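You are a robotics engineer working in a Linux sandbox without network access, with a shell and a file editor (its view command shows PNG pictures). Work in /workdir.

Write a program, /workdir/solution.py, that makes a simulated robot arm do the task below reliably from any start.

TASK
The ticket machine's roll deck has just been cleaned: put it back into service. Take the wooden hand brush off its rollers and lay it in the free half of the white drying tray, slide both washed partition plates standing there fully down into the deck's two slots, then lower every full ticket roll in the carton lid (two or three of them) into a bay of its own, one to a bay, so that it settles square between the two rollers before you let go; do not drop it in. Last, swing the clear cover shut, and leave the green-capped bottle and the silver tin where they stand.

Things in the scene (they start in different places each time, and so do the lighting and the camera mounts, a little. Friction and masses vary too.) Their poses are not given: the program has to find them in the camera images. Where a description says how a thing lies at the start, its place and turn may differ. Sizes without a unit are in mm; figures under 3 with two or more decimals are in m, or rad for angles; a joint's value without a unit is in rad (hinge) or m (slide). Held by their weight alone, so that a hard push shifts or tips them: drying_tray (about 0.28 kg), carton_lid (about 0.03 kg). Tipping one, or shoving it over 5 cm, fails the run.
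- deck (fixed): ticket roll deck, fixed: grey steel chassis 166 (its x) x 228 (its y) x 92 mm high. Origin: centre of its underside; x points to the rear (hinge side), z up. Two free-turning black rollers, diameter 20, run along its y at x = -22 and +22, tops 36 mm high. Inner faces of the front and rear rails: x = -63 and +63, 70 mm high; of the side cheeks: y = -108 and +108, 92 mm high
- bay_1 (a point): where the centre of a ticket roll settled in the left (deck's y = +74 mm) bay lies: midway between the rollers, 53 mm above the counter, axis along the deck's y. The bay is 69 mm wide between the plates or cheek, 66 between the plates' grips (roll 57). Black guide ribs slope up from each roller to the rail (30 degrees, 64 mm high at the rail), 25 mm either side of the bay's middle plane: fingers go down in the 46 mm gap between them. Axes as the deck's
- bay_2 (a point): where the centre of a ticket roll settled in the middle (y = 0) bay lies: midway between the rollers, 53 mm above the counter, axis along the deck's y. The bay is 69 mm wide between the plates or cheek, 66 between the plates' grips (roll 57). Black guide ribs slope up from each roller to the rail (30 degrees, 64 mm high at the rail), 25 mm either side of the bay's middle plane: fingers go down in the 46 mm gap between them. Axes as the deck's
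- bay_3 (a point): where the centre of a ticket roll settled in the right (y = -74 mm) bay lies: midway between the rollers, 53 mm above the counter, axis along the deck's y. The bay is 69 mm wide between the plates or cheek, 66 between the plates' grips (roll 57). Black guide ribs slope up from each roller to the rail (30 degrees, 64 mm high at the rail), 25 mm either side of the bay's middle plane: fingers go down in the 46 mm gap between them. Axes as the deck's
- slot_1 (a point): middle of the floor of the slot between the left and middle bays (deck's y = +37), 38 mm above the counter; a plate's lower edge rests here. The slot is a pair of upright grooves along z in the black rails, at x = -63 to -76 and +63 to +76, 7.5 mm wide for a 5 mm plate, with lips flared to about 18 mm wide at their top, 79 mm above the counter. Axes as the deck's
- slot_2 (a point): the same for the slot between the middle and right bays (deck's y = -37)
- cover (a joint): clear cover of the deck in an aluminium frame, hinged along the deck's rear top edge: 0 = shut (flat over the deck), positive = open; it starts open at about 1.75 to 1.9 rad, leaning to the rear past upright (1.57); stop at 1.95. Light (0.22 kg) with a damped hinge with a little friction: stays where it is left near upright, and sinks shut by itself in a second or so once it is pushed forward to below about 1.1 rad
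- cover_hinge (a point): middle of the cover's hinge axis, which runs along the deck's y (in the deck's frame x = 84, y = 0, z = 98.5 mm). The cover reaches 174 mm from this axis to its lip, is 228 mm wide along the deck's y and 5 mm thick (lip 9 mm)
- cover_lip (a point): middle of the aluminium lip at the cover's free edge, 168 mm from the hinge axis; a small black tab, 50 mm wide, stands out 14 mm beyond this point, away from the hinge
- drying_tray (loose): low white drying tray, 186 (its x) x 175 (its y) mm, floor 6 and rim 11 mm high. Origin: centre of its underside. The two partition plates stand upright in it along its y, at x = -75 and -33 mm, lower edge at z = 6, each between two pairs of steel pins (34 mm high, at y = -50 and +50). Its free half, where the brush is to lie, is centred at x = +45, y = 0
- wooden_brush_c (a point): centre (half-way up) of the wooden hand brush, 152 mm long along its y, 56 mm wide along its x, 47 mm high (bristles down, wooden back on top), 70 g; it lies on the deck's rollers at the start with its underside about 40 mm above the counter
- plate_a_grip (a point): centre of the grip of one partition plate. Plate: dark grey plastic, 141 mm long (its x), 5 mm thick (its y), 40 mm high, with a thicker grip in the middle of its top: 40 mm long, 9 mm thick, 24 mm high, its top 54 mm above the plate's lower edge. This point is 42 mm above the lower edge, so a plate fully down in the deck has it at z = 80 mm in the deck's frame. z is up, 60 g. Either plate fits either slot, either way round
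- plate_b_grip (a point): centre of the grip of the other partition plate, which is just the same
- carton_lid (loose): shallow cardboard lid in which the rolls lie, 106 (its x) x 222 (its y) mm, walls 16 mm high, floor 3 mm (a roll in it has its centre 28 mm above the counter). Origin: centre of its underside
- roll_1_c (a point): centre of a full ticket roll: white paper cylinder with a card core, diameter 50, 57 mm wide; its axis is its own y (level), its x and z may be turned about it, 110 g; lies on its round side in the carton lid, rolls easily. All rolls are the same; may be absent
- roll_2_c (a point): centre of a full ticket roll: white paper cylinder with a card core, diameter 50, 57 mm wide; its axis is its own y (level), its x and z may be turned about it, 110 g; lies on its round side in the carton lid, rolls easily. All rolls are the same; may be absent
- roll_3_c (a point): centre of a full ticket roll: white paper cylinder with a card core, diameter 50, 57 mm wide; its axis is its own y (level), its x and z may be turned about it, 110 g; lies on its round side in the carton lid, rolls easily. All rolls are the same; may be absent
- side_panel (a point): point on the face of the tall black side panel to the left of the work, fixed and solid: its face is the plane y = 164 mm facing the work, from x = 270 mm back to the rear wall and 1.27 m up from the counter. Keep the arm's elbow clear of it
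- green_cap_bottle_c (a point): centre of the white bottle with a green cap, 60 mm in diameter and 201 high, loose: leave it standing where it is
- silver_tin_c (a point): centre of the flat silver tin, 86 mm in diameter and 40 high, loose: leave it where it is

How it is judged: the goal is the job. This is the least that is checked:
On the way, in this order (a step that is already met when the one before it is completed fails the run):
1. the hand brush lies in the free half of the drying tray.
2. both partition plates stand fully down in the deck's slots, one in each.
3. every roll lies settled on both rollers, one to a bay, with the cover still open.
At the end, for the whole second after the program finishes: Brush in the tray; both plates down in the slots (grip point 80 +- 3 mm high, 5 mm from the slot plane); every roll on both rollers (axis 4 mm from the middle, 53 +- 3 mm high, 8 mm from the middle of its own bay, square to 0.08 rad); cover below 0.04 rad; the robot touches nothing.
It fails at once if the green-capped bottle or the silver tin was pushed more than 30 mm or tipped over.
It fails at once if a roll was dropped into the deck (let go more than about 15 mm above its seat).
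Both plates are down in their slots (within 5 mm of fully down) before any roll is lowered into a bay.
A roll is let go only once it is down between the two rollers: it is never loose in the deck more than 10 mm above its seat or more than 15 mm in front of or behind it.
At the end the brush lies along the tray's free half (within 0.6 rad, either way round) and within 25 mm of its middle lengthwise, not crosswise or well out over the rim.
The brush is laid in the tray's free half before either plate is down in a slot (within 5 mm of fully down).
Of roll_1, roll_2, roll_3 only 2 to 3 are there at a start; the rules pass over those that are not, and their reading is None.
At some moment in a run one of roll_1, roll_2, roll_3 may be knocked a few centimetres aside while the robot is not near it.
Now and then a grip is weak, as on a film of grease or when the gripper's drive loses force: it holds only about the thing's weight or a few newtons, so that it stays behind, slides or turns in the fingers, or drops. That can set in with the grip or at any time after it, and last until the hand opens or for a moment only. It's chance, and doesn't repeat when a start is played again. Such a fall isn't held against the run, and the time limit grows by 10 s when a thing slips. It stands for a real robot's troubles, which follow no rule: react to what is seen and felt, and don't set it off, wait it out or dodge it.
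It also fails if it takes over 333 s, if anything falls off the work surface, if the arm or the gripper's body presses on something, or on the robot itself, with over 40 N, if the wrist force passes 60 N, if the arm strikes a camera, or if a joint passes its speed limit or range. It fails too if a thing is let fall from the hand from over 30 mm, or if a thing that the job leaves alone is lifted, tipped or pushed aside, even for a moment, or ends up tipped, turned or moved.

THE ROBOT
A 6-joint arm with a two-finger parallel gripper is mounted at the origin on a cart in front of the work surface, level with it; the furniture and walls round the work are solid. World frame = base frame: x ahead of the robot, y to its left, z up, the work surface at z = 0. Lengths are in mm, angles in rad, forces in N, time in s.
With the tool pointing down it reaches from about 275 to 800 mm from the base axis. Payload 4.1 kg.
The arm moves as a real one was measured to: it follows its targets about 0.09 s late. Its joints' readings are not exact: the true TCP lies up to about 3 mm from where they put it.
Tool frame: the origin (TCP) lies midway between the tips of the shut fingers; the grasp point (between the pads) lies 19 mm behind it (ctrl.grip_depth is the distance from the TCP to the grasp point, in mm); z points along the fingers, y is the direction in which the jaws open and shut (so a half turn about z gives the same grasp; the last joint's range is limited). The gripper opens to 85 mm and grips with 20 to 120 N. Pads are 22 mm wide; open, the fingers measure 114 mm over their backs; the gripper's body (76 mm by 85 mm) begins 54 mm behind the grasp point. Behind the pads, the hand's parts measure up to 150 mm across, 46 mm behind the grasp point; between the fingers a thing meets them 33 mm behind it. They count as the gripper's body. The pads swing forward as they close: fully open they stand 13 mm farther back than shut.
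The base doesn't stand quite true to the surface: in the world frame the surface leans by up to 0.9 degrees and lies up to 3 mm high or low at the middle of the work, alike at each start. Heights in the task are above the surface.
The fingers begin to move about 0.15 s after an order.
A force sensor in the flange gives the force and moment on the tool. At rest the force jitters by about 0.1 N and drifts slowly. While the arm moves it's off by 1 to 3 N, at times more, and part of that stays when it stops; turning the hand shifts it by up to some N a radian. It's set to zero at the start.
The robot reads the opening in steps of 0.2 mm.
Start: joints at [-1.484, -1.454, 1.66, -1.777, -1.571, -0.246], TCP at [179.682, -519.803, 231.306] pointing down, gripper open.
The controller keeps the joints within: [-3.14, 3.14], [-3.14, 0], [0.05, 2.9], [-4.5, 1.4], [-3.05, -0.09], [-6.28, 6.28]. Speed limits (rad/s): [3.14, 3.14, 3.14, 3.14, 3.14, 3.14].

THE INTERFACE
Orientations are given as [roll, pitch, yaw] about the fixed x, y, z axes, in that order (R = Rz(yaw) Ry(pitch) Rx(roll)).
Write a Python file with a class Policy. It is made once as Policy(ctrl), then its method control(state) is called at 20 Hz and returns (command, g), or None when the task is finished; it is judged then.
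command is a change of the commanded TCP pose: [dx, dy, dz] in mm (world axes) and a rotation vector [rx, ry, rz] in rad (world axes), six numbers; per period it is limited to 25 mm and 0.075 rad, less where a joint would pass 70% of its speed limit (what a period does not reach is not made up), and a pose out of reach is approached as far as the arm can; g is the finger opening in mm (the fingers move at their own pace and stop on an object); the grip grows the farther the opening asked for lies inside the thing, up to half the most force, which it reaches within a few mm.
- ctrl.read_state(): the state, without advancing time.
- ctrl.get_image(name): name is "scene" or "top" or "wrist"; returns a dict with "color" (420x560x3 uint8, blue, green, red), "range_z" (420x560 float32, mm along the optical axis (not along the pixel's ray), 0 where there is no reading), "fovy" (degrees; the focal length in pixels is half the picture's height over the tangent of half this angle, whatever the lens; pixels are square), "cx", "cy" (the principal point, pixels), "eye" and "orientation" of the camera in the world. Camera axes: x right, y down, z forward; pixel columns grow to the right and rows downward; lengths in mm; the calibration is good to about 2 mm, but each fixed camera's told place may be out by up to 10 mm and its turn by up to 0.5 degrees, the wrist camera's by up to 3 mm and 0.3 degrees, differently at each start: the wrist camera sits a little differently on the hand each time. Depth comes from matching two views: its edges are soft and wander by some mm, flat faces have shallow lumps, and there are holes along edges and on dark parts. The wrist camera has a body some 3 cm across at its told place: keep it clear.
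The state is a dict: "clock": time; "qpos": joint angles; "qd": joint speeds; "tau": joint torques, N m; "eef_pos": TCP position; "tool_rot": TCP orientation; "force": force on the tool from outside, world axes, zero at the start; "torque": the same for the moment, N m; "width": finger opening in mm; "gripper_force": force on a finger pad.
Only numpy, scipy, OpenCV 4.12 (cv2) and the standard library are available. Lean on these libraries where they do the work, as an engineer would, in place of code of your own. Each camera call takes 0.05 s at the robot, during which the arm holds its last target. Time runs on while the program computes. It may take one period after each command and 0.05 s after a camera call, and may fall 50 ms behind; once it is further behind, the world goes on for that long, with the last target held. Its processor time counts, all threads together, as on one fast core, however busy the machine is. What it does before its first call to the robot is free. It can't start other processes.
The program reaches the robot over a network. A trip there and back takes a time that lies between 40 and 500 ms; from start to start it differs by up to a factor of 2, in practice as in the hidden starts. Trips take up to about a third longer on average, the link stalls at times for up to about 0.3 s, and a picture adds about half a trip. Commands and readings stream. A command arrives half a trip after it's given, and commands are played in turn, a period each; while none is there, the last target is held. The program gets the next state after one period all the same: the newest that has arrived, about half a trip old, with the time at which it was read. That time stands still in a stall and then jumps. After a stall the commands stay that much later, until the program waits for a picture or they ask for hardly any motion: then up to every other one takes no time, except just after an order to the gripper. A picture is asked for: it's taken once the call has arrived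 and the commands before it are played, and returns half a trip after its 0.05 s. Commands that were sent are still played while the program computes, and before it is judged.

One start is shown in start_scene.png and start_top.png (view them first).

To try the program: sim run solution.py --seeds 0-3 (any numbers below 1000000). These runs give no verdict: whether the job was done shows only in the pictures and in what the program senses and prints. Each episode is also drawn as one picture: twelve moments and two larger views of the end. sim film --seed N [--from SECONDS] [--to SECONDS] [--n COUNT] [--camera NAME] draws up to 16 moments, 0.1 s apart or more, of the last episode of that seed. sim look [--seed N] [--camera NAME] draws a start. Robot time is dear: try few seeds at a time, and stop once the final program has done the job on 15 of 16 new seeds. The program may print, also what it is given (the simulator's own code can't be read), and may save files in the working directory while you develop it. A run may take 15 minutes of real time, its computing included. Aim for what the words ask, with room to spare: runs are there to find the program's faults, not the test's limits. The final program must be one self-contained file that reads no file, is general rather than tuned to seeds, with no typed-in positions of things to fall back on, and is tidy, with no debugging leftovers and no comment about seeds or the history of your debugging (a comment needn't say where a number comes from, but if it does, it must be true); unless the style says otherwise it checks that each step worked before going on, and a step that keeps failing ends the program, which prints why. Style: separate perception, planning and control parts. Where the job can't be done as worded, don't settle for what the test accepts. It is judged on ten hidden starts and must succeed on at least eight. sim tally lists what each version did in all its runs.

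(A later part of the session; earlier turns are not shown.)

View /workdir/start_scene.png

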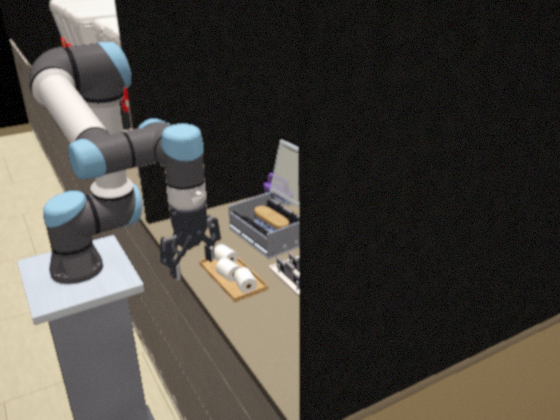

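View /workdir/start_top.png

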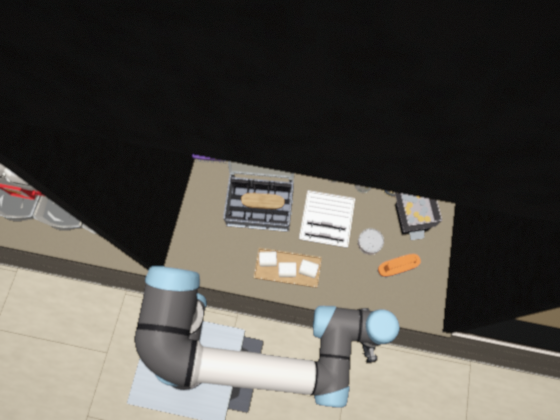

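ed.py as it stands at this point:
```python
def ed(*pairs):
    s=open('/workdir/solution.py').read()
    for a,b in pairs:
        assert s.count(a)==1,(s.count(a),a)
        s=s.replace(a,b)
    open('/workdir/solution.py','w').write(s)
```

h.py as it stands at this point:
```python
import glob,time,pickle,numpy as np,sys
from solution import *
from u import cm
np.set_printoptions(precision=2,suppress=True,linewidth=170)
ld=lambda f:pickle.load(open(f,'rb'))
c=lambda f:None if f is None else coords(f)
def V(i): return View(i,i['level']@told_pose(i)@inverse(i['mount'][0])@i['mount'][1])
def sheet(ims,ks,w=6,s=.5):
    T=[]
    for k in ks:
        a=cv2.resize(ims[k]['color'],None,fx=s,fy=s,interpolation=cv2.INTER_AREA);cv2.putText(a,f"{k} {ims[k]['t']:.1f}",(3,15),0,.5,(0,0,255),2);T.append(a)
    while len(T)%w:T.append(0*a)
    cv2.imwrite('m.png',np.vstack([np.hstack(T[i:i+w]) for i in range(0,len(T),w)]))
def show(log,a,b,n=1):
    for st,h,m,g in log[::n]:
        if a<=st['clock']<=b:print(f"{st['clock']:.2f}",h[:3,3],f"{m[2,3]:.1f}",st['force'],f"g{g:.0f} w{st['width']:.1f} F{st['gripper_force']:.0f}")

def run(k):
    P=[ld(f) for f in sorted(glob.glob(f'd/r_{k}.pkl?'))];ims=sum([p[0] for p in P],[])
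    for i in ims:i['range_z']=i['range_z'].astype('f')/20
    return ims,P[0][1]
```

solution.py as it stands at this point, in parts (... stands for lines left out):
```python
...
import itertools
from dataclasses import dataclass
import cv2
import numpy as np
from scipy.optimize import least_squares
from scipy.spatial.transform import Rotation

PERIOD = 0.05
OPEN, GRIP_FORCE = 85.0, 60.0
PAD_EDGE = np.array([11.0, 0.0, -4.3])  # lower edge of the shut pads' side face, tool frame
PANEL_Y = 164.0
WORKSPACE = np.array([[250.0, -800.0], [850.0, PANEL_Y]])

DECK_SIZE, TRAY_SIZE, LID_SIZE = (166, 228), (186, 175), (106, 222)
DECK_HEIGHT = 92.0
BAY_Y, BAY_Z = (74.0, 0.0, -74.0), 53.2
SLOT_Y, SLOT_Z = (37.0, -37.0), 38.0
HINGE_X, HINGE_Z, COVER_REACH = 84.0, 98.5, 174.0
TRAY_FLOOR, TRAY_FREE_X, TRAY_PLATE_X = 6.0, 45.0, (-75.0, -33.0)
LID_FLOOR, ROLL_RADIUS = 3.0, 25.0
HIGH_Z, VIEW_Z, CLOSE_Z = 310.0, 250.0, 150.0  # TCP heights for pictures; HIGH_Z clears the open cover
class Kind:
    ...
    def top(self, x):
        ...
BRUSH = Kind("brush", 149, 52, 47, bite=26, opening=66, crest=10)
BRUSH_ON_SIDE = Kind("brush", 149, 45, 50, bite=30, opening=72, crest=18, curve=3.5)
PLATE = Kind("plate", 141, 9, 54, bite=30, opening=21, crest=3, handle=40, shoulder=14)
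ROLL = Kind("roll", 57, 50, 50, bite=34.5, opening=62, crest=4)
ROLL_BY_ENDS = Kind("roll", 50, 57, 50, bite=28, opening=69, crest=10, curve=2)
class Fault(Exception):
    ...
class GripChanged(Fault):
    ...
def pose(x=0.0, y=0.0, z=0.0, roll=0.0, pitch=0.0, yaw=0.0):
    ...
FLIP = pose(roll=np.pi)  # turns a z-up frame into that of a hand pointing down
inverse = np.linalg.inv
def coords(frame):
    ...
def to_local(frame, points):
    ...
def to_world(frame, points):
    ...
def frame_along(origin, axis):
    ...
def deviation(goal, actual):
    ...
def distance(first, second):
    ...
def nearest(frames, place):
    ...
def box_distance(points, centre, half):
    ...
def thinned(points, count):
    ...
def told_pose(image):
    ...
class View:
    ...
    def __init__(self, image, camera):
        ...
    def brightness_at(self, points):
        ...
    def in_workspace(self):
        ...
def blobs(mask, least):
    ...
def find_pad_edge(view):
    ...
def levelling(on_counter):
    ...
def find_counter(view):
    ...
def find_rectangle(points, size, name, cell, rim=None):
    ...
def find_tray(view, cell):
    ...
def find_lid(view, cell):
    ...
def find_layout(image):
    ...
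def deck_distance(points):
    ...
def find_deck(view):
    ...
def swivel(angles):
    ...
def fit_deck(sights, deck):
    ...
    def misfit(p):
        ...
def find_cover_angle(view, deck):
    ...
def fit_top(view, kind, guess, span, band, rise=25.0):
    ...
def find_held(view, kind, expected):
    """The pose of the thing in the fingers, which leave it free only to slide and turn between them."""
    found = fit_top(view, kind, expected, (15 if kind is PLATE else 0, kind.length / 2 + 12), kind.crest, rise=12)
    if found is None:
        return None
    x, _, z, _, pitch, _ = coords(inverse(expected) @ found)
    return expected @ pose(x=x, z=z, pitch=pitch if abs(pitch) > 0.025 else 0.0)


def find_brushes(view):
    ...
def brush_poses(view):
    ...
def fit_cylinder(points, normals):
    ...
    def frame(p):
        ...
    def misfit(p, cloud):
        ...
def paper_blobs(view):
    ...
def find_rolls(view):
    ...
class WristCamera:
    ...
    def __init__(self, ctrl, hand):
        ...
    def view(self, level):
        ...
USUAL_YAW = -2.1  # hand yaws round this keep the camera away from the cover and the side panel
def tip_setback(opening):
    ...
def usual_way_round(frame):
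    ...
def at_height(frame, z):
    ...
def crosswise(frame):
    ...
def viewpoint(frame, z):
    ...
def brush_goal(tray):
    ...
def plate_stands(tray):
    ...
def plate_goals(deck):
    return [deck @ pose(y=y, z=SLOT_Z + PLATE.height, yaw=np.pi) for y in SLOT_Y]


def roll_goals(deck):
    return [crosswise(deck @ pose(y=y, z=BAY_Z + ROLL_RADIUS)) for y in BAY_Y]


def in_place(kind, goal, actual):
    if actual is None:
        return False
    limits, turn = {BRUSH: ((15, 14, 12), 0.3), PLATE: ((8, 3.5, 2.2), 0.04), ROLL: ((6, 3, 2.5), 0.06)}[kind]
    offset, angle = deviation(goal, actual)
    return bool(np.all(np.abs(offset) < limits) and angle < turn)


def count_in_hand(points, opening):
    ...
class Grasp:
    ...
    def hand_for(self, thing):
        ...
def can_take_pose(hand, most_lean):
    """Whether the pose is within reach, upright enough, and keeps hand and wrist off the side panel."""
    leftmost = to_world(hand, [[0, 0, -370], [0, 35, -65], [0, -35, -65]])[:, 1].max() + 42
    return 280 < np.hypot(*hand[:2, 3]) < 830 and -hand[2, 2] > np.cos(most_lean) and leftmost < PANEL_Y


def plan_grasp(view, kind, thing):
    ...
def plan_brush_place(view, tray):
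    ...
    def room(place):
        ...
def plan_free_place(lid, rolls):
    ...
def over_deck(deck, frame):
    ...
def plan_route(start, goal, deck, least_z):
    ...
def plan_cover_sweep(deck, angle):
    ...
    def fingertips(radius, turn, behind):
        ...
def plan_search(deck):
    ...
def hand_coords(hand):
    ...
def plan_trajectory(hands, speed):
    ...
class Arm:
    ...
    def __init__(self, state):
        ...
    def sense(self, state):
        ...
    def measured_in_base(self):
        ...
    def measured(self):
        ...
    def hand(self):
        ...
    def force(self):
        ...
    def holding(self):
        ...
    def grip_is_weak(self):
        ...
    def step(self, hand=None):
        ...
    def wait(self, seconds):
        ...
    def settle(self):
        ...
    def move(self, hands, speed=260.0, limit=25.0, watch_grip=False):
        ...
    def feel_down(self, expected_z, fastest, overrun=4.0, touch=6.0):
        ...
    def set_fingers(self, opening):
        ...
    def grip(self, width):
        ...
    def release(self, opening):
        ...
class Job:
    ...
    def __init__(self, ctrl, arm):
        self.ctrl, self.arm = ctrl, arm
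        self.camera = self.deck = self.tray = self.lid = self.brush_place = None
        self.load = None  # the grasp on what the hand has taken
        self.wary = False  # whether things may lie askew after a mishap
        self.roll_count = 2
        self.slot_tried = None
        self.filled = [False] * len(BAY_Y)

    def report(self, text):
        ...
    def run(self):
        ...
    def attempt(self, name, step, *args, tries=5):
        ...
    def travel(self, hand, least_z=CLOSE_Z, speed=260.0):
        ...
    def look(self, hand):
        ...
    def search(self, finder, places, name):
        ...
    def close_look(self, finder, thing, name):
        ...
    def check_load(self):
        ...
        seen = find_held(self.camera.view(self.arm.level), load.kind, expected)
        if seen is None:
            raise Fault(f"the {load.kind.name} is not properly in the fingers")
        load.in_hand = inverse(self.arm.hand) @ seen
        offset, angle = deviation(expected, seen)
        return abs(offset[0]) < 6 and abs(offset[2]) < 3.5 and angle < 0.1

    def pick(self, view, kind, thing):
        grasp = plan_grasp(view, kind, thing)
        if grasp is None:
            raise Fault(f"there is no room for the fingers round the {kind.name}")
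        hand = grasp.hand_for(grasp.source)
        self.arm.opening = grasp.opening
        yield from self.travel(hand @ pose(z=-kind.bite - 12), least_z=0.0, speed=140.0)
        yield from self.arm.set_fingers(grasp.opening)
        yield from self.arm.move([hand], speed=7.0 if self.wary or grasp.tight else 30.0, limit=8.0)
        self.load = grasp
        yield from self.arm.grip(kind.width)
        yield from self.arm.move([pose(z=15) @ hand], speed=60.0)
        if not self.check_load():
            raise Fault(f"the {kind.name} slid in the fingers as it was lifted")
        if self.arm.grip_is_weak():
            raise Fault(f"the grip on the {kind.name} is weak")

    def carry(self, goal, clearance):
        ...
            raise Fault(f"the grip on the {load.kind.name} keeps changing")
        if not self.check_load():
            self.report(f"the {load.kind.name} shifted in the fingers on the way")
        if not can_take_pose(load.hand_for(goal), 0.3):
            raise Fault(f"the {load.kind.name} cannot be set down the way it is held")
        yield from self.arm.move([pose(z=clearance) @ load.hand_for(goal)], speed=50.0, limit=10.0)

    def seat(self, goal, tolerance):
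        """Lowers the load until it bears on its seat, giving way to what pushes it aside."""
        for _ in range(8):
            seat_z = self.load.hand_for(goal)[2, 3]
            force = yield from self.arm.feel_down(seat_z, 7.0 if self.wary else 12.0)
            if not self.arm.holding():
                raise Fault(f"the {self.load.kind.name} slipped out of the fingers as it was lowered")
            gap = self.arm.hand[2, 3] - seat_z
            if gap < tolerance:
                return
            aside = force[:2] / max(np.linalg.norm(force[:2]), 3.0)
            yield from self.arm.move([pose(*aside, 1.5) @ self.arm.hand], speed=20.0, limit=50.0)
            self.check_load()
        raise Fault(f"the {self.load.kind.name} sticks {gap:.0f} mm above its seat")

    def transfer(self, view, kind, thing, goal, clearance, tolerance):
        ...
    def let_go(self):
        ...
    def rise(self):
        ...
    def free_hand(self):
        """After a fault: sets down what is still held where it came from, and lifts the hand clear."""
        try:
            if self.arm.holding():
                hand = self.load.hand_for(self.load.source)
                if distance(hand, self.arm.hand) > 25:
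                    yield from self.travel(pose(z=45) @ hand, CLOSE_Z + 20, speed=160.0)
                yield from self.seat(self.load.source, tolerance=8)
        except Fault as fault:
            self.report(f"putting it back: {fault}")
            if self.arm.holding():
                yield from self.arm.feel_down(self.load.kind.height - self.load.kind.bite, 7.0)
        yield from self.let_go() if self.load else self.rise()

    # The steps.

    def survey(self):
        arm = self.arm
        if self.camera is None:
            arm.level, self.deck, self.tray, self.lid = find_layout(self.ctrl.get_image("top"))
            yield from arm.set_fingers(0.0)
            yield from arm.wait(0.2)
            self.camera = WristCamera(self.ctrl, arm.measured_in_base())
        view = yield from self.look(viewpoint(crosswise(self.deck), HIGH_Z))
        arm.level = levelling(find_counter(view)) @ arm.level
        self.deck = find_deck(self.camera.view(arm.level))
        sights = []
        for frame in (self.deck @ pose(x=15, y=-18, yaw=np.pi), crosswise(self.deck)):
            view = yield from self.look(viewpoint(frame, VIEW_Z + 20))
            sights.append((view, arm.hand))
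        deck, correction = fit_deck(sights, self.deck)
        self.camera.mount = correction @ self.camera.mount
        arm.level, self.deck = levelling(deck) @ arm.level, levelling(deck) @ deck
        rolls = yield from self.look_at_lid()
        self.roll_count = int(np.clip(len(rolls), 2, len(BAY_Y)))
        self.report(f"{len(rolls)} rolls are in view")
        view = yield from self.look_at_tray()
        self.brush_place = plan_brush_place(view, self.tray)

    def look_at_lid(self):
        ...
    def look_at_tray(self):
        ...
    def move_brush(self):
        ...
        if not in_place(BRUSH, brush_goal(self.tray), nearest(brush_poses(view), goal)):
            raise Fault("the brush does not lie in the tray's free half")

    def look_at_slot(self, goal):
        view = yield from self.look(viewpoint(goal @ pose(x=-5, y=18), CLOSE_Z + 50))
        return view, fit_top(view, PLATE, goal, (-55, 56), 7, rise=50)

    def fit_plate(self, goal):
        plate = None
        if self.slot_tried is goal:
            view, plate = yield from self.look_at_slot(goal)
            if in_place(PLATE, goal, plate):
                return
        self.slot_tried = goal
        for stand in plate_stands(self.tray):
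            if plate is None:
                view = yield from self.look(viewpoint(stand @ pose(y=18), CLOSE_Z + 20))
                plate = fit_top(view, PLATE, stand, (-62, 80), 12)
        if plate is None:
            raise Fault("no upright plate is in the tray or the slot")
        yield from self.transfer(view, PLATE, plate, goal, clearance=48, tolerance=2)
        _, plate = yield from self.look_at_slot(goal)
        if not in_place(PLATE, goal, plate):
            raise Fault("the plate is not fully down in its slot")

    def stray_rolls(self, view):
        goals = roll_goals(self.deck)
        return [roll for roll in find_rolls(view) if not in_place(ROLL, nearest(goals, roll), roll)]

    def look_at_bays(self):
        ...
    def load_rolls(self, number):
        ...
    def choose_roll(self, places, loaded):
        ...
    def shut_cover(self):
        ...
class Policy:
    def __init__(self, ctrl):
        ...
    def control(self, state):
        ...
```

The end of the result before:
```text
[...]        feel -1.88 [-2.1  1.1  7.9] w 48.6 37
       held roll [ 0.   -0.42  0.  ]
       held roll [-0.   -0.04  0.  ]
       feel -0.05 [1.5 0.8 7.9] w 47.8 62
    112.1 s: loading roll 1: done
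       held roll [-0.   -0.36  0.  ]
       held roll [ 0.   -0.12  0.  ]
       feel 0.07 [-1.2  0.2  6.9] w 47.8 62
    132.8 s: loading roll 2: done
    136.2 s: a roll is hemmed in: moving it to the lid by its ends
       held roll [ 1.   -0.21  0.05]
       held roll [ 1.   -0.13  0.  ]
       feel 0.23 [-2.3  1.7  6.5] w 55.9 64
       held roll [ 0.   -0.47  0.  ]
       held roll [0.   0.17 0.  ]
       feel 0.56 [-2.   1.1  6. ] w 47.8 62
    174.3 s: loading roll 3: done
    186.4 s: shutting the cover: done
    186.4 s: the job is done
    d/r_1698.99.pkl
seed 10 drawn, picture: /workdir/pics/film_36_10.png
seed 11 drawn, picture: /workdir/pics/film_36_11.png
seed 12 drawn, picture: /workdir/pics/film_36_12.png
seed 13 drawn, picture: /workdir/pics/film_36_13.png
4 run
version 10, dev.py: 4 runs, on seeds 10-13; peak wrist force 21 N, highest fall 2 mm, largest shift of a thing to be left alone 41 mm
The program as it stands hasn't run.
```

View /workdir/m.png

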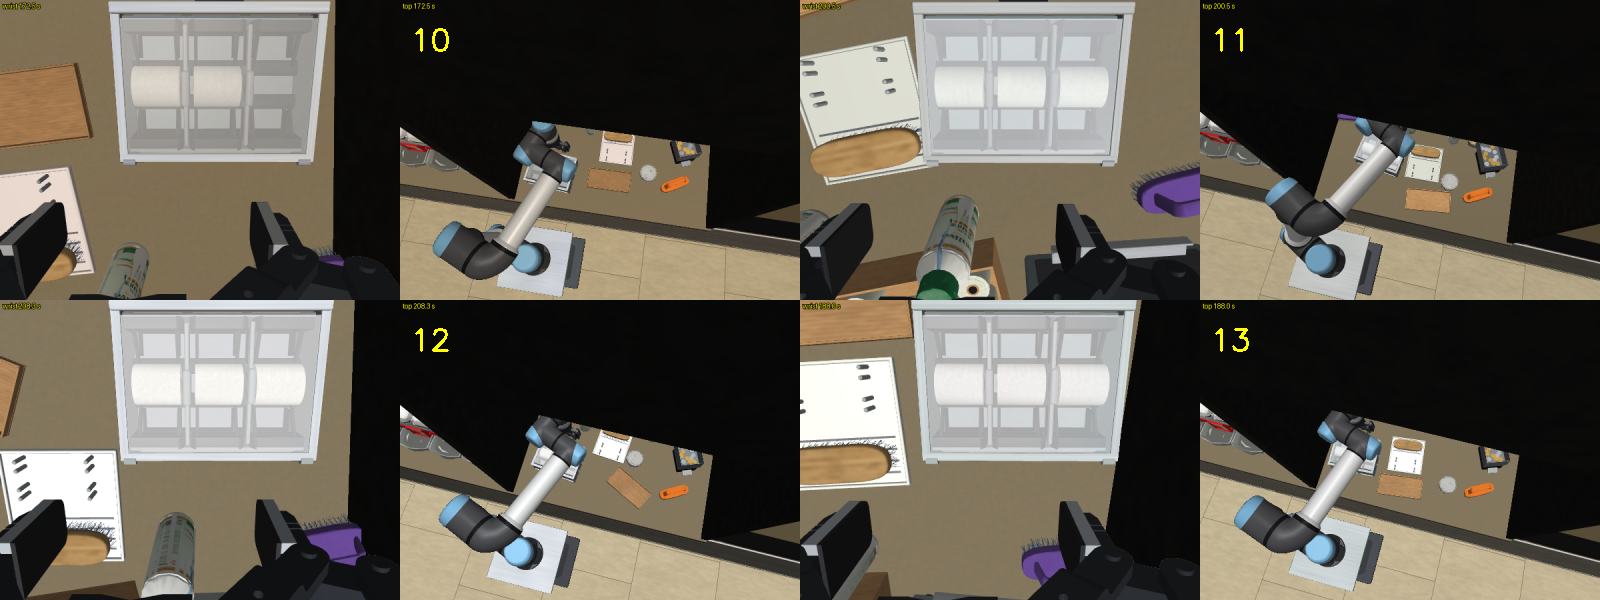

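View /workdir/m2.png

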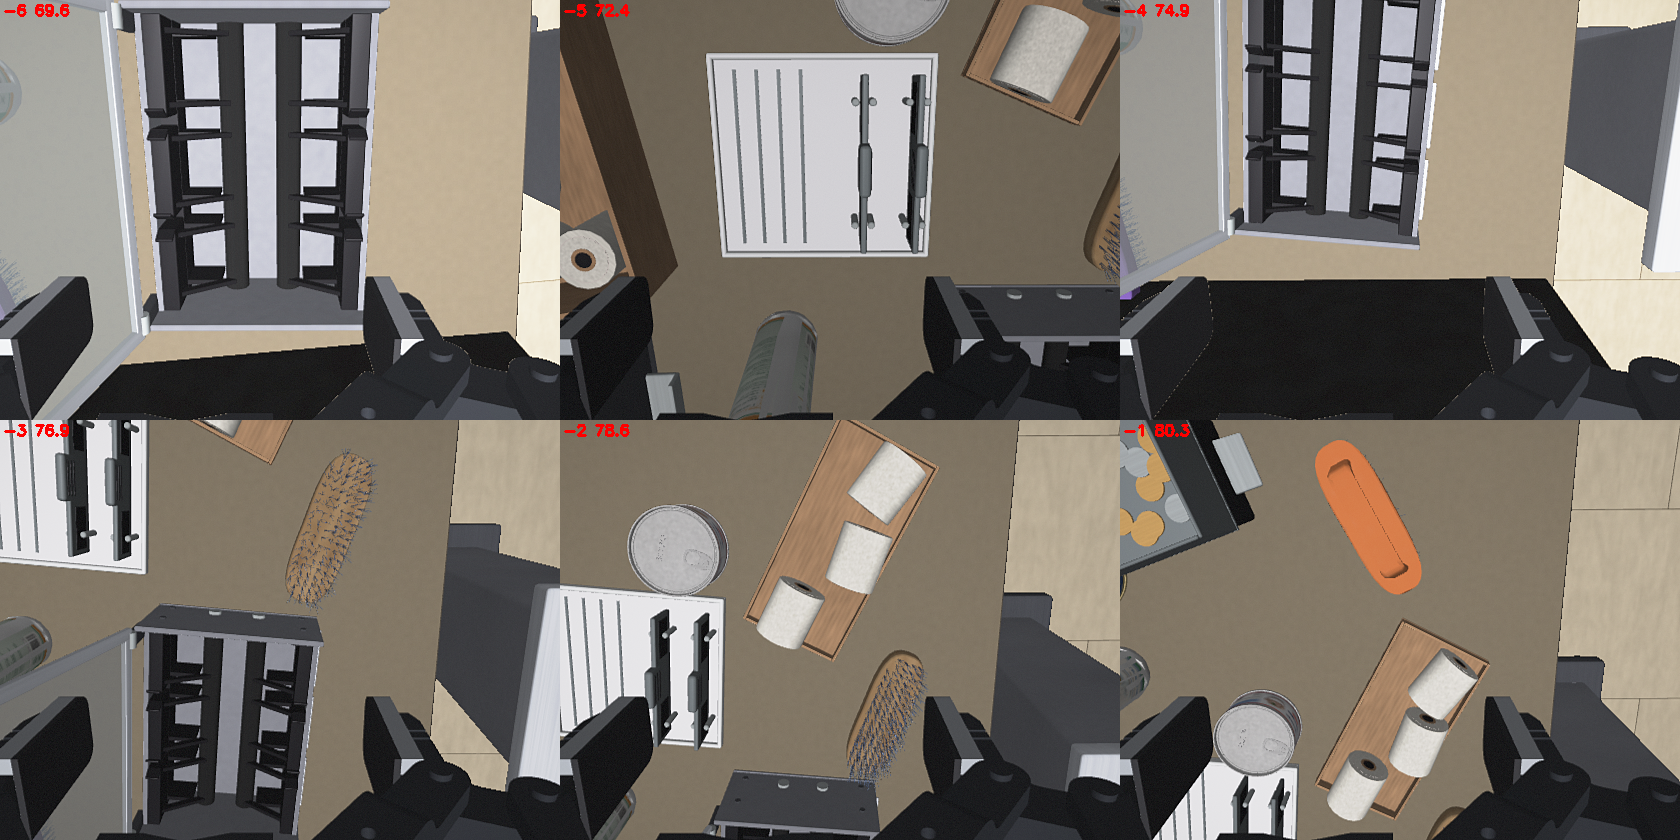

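```bash
cd /workdir; python3 - <<'E'
from ed import ed
ed(
("""        goals = roll_goals(self.deck)
        return [roll for roll in find_rolls(view) if not in_place(ROLL, nearest(goals, roll), roll)]
""",'''        """The rolls in view that are still to be loaded; any beyond the arm's reach are no part of the job."""
        goals = roll_goals(self.deck)
        return [roll for roll in find_rolls(view)
                if np.hypot(*roll[:2, 3]) < REACH[1] and not in_place(ROLL, nearest(goals, roll), roll)]
'''),
("return 280 < np.hypot(*hand[:2, 3]) < 830 and -hand[2, 2] > np.cos(most_lean) and leftmost < PANEL_Y",
 "return REACH[0] < np.hypot(*hand[:2, 3]) < REACH[1] and -hand[2, 2] > np.cos(most_lean) and leftmost < PANEL_Y"),
("PANEL_Y = 164.0\n","PANEL_Y = 164.0\nREACH = (280.0, 830.0)\n"),
("abs(pitch) > 0.025","abs(pitch) > 0.035"),
("        self.slot_tried = None\n        self.filled = [False] * len(BAY_Y)\n",
 "        self.slot_tried = None  # the plate goal last worked on\n        self.filled = [False] * len(BAY_Y)  # which bays hold a settled roll; None until looked at again\n"),
("        yield from self.let_go() if self.load else self.rise()","        yield from (self.let_go() if self.load else self.rise())"),
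("""    def fit_plate(self, goal):
""",'''    def fit_plate(self, goal):
        """Seats a plate in the slot: one left high in it by an earlier try, or else one from the tray."""
'''),
("""    def survey(self):
""",'''    def survey(self):
        """Finds the things roughly from above, then closely, calibrating the wrist camera on the way."""
'''),
("""    def pick(self, view, kind, thing):
""",'''    def pick(self, view, kind, thing):
        """Takes the thing and checks that it has come up with the hand."""
'''),
("    def seat(self, goal, tolerance):","    def seat(self, goal, tolerance):"),
("def in_place(kind, goal, actual):\n",'def in_place(kind, goal, actual):\n    """Whether a thing is at its goal, by limits (along, across, up; turn) tighter than the task\'s."""\n'),
)
E
sed -n '/- control$/,$p' solution.py; awk 'length>120' solution.py; python3 -c "
from h import *
for k in ['1720.31','1688.54','1718.14','1698.99','1685.72']:
  ims,log=run(k);print([round(find_cover_angle(V(i),i['deck']),3) for i in ims[-2:]],[np.hypot(*r[:2,3]).round() for i in ims[6:] for r in find_rolls(V(i)) if r[0,3]>620])
  ims=ims[7];v=V(ims);p=v.points[(v.saturation<.2)&(v.value>150)&(v.z>25)&(v.z<130)&(v.normals[...,2]>.7)&(v.points[...,0]>760)];print(len(p) and np.hypot(p[:,0],p[:,1]).min())
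"
```

```text
# ---------------------------------------------------------------- control

class Arm:
    """Motions as generators that yield one command a period."""

    def __init__(self, state):
        self.state = state
        self.level = np.eye(4)  # base frame to counter frame
        self.commanded = self.measured_in_base()
        self.opening = OPEN
        self.held_width = None
        self.stale = 0

    def sense(self, state):
        self.stale = self.stale + 1 if state["clock"] <= self.state["clock"] else 0
        self.state = state

    def measured_in_base(self):
        return pose(*self.state["eef_pos"], *self.state["tool_rot"])

    @property
    def measured(self):
        return self.level @ self.measured_in_base()

    @property
    def hand(self):
        return self.level @ self.commanded

    @property
    def force(self):
        return self.level[:3, :3] @ self.state["force"]

    def holding(self):
        return self.held_width is not None and self.state["width"] > self.held_width - 7

    def grip_is_weak(self):
        return self.state["gripper_force"] < 0.7 * GRIP_FORCE

    def step(self, hand=None):
        target = self.commanded if hand is None else inverse(self.level) @ hand
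        turn = Rotation.from_matrix(target[:3, :3] @ self.commanded[:3, :3].T).as_rotvec()
        command = np.r_[target[:3, 3] - self.commanded[:3, 3], turn]
        self.commanded = target
        yield command, self.opening

    def wait(self, seconds):
        for _ in range(round(seconds / PERIOD)):
            yield from self.step()

    def settle(self):
        for _ in range(40):
            if np.linalg.norm(self.measured[:3, 3] - self.hand[:3, 3]) < 0.5 and np.abs(self.state["qd"]).max() < 0.02:
                return
            yield from self.step()
        if np.linalg.norm(self.measured[:3, 3] - self.hand[:3, 3]) > 3:
            self.commanded = self.measured_in_base()
            raise Fault("the arm did not reach its target")

    def move(self, hands, speed=260.0, limit=25.0, watch_grip=False):
        """Follows the poses; raises a fault on a bump, after backing off, or on trouble with the load."""
        bias, trail, loaded, weak = self.force, [self.hand], self.holding(), self.grip_is_weak()
        for hand in plan_trajectory([self.hand] + hands, speed):
            yield from self.step(hand)
            trail.append(hand)
            if np.linalg.norm(self.force - bias) > limit:
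                for earlier in trail[:-16:-1]:
                    yield from self.step(earlier)
                raise Fault("the hand met something in its way")
            if loaded and not self.holding():
                raise Fault("the load slipped out of the fingers")
            if watch_grip and self.grip_is_weak() != weak:
                yield from self.settle()
                raise GripChanged("the grip is unsteady")
        yield from self.settle()

    def feel_down(self, expected_z, fastest, overrun=4.0, touch=6.0):
        """Lowers the hand, slowest round the expected height. Returns the force that it ends with.

        Stops at a touch, or when the grip changes, for the load may then have moved in the fingers.
        """
        bias, weak = self.force, self.grip_is_weak()
        idle = 0
        while idle < 8:
            force = self.force - bias
            if force[2] > touch or np.linalg.norm(force[:2]) > 2 * touch or self.grip_is_weak() != weak:
                yield from self.step(at_height(self.hand, self.measured[2, 3]))
                yield from self.wait(0.4)
                return force
            gap = self.hand[2, 3] - expected_z
            idle += gap <= -overrun and not self.stale
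            speed = 0.0 if gap <= -overrun or self.stale > 1 else np.clip(1.5 * gap, 3.0, fastest)
            yield from self.step(pose(z=-speed * PERIOD) @ self.hand)
        return self.force - bias

    def set_fingers(self, opening):
        """Orders an opening and waits until the fingers have reached it or stopped on something."""
        self.opening = opening
        widths = []
        while len(widths) < 50 and abs(self.state["width"] - opening) > 0.6:
            yield from self.step()
            if not self.stale:
                widths.append(self.state["width"])
            if len(widths) > 6 and np.ptp(widths[-4:]) < 0.3 and widths[-1] > opening and self.state["gripper_force"] > 5:
                return

    def grip(self, width):
        yield from self.set_fingers(max(0.0, width - 18))
        if abs(self.state["width"] - width) > max(5.0, 0.22 * width):
            raise Fault(f"the fingers closed to {self.state['width']:.0f} mm, not {width:.0f} mm")
        self.held_width = self.state["width"]

    def release(self, opening):
        self.held_width = None
        yield from self.set_fingers(opening)


# ---------------------------------------------------------------- the job

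class Job:
    """The steps of the task. Each looks first, acts, and looks again to check its work."""

    def __init__(self, ctrl, arm):
        self.ctrl, self.arm = ctrl, arm
        self.camera = self.deck = self.tray = self.lid = self.brush_place = None
        self.load = None  # the grasp on what the hand has taken
        self.wary = False  # whether things may lie askew after a mishap
        self.roll_count = 2
        self.slot_tried = None  # the plate goal last worked on
        self.filled = [False] * len(BAY_Y)  # which bays hold a settled roll; None until looked at again

    def report(self, text):
        print(f"{self.arm.state['clock']:5.1f} s: {text}")

    def run(self):
        try:
            yield from self.attempt("finding the work", self.survey)
            yield from self.attempt("laying the brush in the tray", self.move_brush)
            for number, goal in enumerate(plate_goals(self.deck), 1):
                yield from self.attempt(f"fitting plate {number}", self.fit_plate, goal)
            for number in range(1, len(BAY_Y) + 1):
                if number <= self.roll_count:
                    yield from self.attempt(f"loading roll {number}", self.load_rolls, number)
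            yield from self.attempt("shutting the cover", self.shut_cover)
            self.report("the job is done")
        except Fault as fault:
            self.report(f"stopped: {fault}")

    def attempt(self, name, step, *args, tries=5):
        for _ in range(tries):
            try:
                yield from step(*args)
                self.report(f"{name}: done")
                self.wary = False
                return
            except Fault as fault:
                reason = str(fault)
                self.report(f"{name}: {reason}")
                self.wary = self.wary or not self.arm.holding()
                yield from self.free_hand()
        raise Fault(f"{name} keeps failing: {reason}")

    # Moves that the steps share.

    def travel(self, hand, least_z=CLOSE_Z, speed=260.0):
        yield from self.arm.move(plan_route(self.arm.hand, hand, self.deck, least_z), speed)

    def look(self, hand):
        self.arm.opening = OPEN
        yield from self.travel(hand)
        return self.camera.view(self.arm.level)

    def search(self, finder, places, name):
        """Looks over the places and then over the whole counter until the finder returns something."""
        for hand in [viewpoint(crosswise(place), VIEW_Z) for place in places] + plan_search(self.deck):
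            found = finder((yield from self.look(hand)))
            if found:
                return found
        raise Fault(f"no {name} is to be found")

    def close_look(self, finder, thing, name):
        """A view from just above the thing and its pose, once two pictures agree that it lies still."""
        for _ in range(8):
            view = yield from self.look(viewpoint(usual_way_round(thing), max(CLOSE_Z, thing[2, 3] + 100)))
            earlier, thing = thing, nearest(finder(view), thing)
            if thing is None:
                raise Fault(f"the {name} is no longer where it was seen")
            offset, angle = deviation(earlier, thing)
            if abs(offset[0]) < 8 and abs(offset[1]) < 2 and angle < 0.15:
                return view, thing
        raise Fault(f"the {name} does not lie still")

    def check_load(self):
        """Measures how the load sits in the fingers. Returns whether it has stayed put."""
        load = self.load
        expected = self.arm.hand @ load.in_hand
        seen = find_held(self.camera.view(self.arm.level), load.kind, expected)
        if seen is None:
            raise Fault(f"the {load.kind.name} is not properly in the fingers")
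        load.in_hand = inverse(self.arm.hand) @ seen
        offset, angle = deviation(expected, seen)
        return abs(offset[0]) < 6 and abs(offset[2]) < 3.5 and angle < 0.1

    def pick(self, view, kind, thing):
        """Takes the thing and checks that it has come up with the hand."""
        grasp = plan_grasp(view, kind, thing)
        if grasp is None:
            raise Fault(f"there is no room for the fingers round the {kind.name}")
        hand = grasp.hand_for(grasp.source)
        self.arm.opening = grasp.opening
        yield from self.travel(hand @ pose(z=-kind.bite - 12), least_z=0.0, speed=140.0)
        yield from self.arm.set_fingers(grasp.opening)
        yield from self.arm.move([hand], speed=7.0 if self.wary or grasp.tight else 30.0, limit=8.0)
        self.load = grasp
        yield from self.arm.grip(kind.width)
        yield from self.arm.move([pose(z=15) @ hand], speed=60.0)
        if not self.check_load():
            raise Fault(f"the {kind.name} slid in the fingers as it was lifted")
        if self.arm.grip_is_weak():
            raise Fault(f"the grip on the {kind.name} is weak")

    def carry(self, goal, clearance):
        """Takes the load over the deck's walls to just above its goal."""
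        load = self.load
        for _ in range(4):
            above = load.hand_for(at_height(goal, DECK_HEIGHT + 28 + load.kind.height))
            above = at_height(above, max(above[2, 3], load.hand_for(load.source)[2, 3] + 30))
            try:
                yield from self.arm.move(plan_route(self.arm.hand, above, self.deck, 0.0), 180.0, watch_grip=True)
                break
            except GripChanged as fault:
                self.report(f"carrying the {load.kind.name}: {fault}")
                self.check_load()
        else:
            raise Fault(f"the grip on the {load.kind.name} keeps changing")
        if not self.check_load():
            self.report(f"the {load.kind.name} shifted in the fingers on the way")
        if not can_take_pose(load.hand_for(goal), 0.3):
            raise Fault(f"the {load.kind.name} cannot be set down the way it is held")
        yield from self.arm.move([pose(z=clearance) @ load.hand_for(goal)], speed=50.0, limit=10.0)

    def seat(self, goal, tolerance):
        """Lowers the load until it bears on its seat, giving way to what pushes it aside."""
        for _ in range(8):
            seat_z = self.load.hand_for(goal)[2, 3]
            force = yield from self.arm.feel_down(seat_z, 7.0 if self.wary else 12.0)
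            if not self.arm.holding():
                raise Fault(f"the {self.load.kind.name} slipped out of the fingers as it was lowered")
            gap = self.arm.hand[2, 3] - seat_z
            if gap < tolerance:
                return
            aside = force[:2] / max(np.linalg.norm(force[:2]), 3.0)
            yield from self.arm.move([pose(*aside, 1.5) @ self.arm.hand], speed=20.0, limit=50.0)
            self.check_load()
        raise Fault(f"the {self.load.kind.name} sticks {gap:.0f} mm above its seat")

    def transfer(self, view, kind, thing, goal, clearance, tolerance):
        yield from self.pick(view, kind, thing)
        yield from self.carry(goal, clearance)
        yield from self.seat(goal, tolerance)
        if self.arm.grip_is_weak():
            self.report(f"the grip on the {kind.name} had gone weak")
        yield from self.let_go()

    def let_go(self):
        opening, self.load = self.load.opening, None
        yield from self.arm.release(opening)
        yield from self.rise()

    def rise(self):
        if self.arm.hand[2, 3] < CLOSE_Z - 1:
            clear = self.arm.hand @ pose(z=-40)
            yield from self.arm.move([clear, at_height(clear, max(CLOSE_Z, clear[2, 3]))], speed=130.0, limit=40.0)

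    def free_hand(self):
        """After a fault: sets down what is still held where it came from, and lifts the hand clear."""
        try:
            if self.arm.holding():
                hand = self.load.hand_for(self.load.source)
                if distance(hand, self.arm.hand) > 25:
                    yield from self.travel(pose(z=45) @ hand, CLOSE_Z + 20, speed=160.0)
                yield from self.seat(self.load.source, tolerance=8)
        except Fault as fault:
            self.report(f"putting it back: {fault}")
            if self.arm.holding():
                yield from self.arm.feel_down(self.load.kind.height - self.load.kind.bite, 7.0)
        yield from (self.let_go() if self.load else self.rise())

    # The steps.

    def survey(self):
        """Finds the things roughly from above, then closely, calibrating the wrist camera on the way."""
        arm = self.arm
        if self.camera is None:
            arm.level, self.deck, self.tray, self.lid = find_layout(self.ctrl.get_image("top"))
            yield from arm.set_fingers(0.0)
            yield from arm.wait(0.2)
            self.camera = WristCamera(self.ctrl, arm.measured_in_base())
        view = yield from self.look(viewpoint(crosswise(self.deck), HIGH_Z))
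        arm.level = levelling(find_counter(view)) @ arm.level
        self.deck = find_deck(self.camera.view(arm.level))
        sights = []
        for frame in (self.deck @ pose(x=15, y=-18, yaw=np.pi), crosswise(self.deck)):
            view = yield from self.look(viewpoint(frame, VIEW_Z + 20))
            sights.append((view, arm.hand))
        deck, correction = fit_deck(sights, self.deck)
        self.camera.mount = correction @ self.camera.mount
        arm.level, self.deck = levelling(deck) @ arm.level, levelling(deck) @ deck
        rolls = yield from self.look_at_lid()
        self.roll_count = int(np.clip(len(rolls), 2, len(BAY_Y)))
        self.report(f"{len(rolls)} rolls are in view")
        view = yield from self.look_at_tray()
        self.brush_place = plan_brush_place(view, self.tray)

    def look_at_lid(self):
        """Notes where the lid is and returns the rolls in and round it."""
        view = yield from self.look(viewpoint(crosswise(self.lid @ pose(y=-20)), VIEW_Z + 20))
        self.lid = find_lid(view, 3)
        return find_rolls(view)

    def look_at_tray(self):
        view = yield from self.look(viewpoint(crosswise(self.tray @ pose(x=-20)), VIEW_Z))
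        self.tray = find_tray(view, 2)
        return view

    def move_brush(self):
        goal = self.brush_place
        brush = nearest((yield from self.search(brush_poses, [self.deck, self.tray], "brush")), self.deck)
        if in_place(BRUSH, brush_goal(self.tray), brush):
            return
        view, brush = yield from self.close_look(brush_poses, brush, "brush")
        _, kind = min(find_brushes(view), key=lambda found: distance(found[0], brush))
        if kind is BRUSH_ON_SIDE:
            self.report("the brush has fallen on its side and is laid in the tray that way")
        yield from self.transfer(view, kind, brush, goal, clearance=20, tolerance=12)
        view = yield from self.look_at_tray()
        if not in_place(BRUSH, brush_goal(self.tray), nearest(brush_poses(view), goal)):
            raise Fault("the brush does not lie in the tray's free half")

    def look_at_slot(self, goal):
        view = yield from self.look(viewpoint(goal @ pose(x=-5, y=18), CLOSE_Z + 50))
        return view, fit_top(view, PLATE, goal, (-55, 56), 7, rise=50)

    def fit_plate(self, goal):
        """Seats a plate in the slot: one left high in it by an earlier try, or else one from the tray."""
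        plate = None
        if self.slot_tried is goal:
            view, plate = yield from self.look_at_slot(goal)
            if in_place(PLATE, goal, plate):
                return
        self.slot_tried = goal
        for stand in plate_stands(self.tray):
            if plate is None:
                view = yield from self.look(viewpoint(stand @ pose(y=18), CLOSE_Z + 20))
                plate = fit_top(view, PLATE, stand, (-62, 80), 12)
        if plate is None:
            raise Fault("no upright plate is in the tray or the slot")
        yield from self.transfer(view, PLATE, plate, goal, clearance=48, tolerance=2)
        _, plate = yield from self.look_at_slot(goal)
        if not in_place(PLATE, goal, plate):
            raise Fault("the plate is not fully down in its slot")

    def stray_rolls(self, view):
        """The rolls in view that are still to be loaded; any beyond the arm's reach are no part of the job."""
        goals = roll_goals(self.deck)
        return [roll for roll in find_rolls(view)
                if np.hypot(*roll[:2, 3]) < REACH[1] and not in_place(ROLL, nearest(goals, roll), roll)]

    def look_at_bays(self):
        """Notes which bays hold a settled roll."""
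        view = yield from self.look(viewpoint(crosswise(self.deck @ pose(y=-15)), VIEW_Z))
        rolls = find_rolls(view)
        self.filled = [in_place(ROLL, goal, nearest(rolls, goal)) for goal in roll_goals(self.deck)]

    def load_rolls(self, number):
        """Loads rolls until so many lie settled in the deck."""
        places = [self.lid @ pose(y=-15), self.deck @ pose(y=-15)]
        if self.filled is None:
            yield from self.look_at_bays()
            places.reverse()
        while sum(self.filled) < number:
            filled, self.filled = self.filled, None
            view, roll = yield from self.choose_roll(places, sum(filled))
            # The left bay, next to the side panel, is used only if it is needed.
            free = [goal for goal, full in zip(roll_goals(self.deck), filled) if not full]
            goal = free[sum(filled) - self.roll_count]
            yield from self.transfer(view, ROLL, roll, goal, clearance=42, tolerance=2.5)
            yield from self.look_at_bays()
            if sum(self.filled) <= sum(filled):
                raise Fault("the roll has not settled between the rollers")

    def choose_roll(self, places, loaded):
        """A close view of a roll that can be taken by its round side, nearest the deck first.

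        If there is none, or if one that cannot is in the deck, that is first moved to the lid by its ends.
        """
        rolls = yield from self.search(self.stray_rolls, places, "roll")
        rolls.sort(key=lambda roll: distance(roll, self.deck))
        self.roll_count = min(len(BAY_Y), max(self.roll_count, loaded + len(rolls)))
        for roll in rolls:
            view, roll = yield from self.close_look(self.stray_rolls, roll, "roll")
            if plan_grasp(view, ROLL, roll):
                return view, roll
            if over_deck(self.deck, roll):
                break
        self.report("a roll is hemmed in: moving it to the lid by its ends")
        others = [other for other in (yield from self.look_at_lid()) if distance(other, roll) > ROLL_RADIUS]
        place = plan_free_place(self.lid, others)
        view, roll = yield from self.close_look(self.stray_rolls, roll, "roll")
        yield from self.transfer(view, ROLL_BY_ENDS, crosswise(roll), crosswise(place), clearance=30, tolerance=8)
        return (yield from self.close_look(self.stray_rolls, place, "roll"))

    def shut_cover(self):
        lookout = viewpoint(self.deck @ pose(x=40, y=-40, yaw=np.pi), HIGH_Z)
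        angle = find_cover_angle((yield from self.look(lookout)), self.deck)
        if angle > 0.9:
            above, entry, *sweep = plan_cover_sweep(self.deck, angle)
            self.arm.opening = 0.0
            yield from self.travel(above)
            yield from self.arm.set_fingers(0.0)
            yield from self.arm.move([entry], speed=50.0, limit=12.0)
            yield from self.arm.move(sweep, speed=70.0, limit=18.0)
            yield from self.travel(lookout)
        yield from self.arm.wait(1.5)
        angle = find_cover_angle((yield from self.look(lookout)), self.deck)
        if angle > 0.05:
            raise Fault(f"the cover still stands open at {angle:.2f} rad")


class Policy:
    def __init__(self, ctrl):
        self.arm = Arm(ctrl.read_state())
        self.commands = Job(ctrl, self.arm).run()

    def control(self, state):
        self.arm.sense(state)
        return next(self.commands, None)
        clouds.append((hand, to_local(hand, np.r_[thinned(chassis, 2000), thinned(points[near & (outside > 20)], 800)])))
            if len(widths) > 6 and np.ptp(widths[-4:]) < 0.3 and widths[-1] > opening and self.state["gripper_force"] > 5:
[1.808, 0.014] []
0
[1.756, 0.015] []
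0
[1.785, 0.015] []
809.9179
[1.758, 0.015] []
0
[1.776, 0.015] []
0
```

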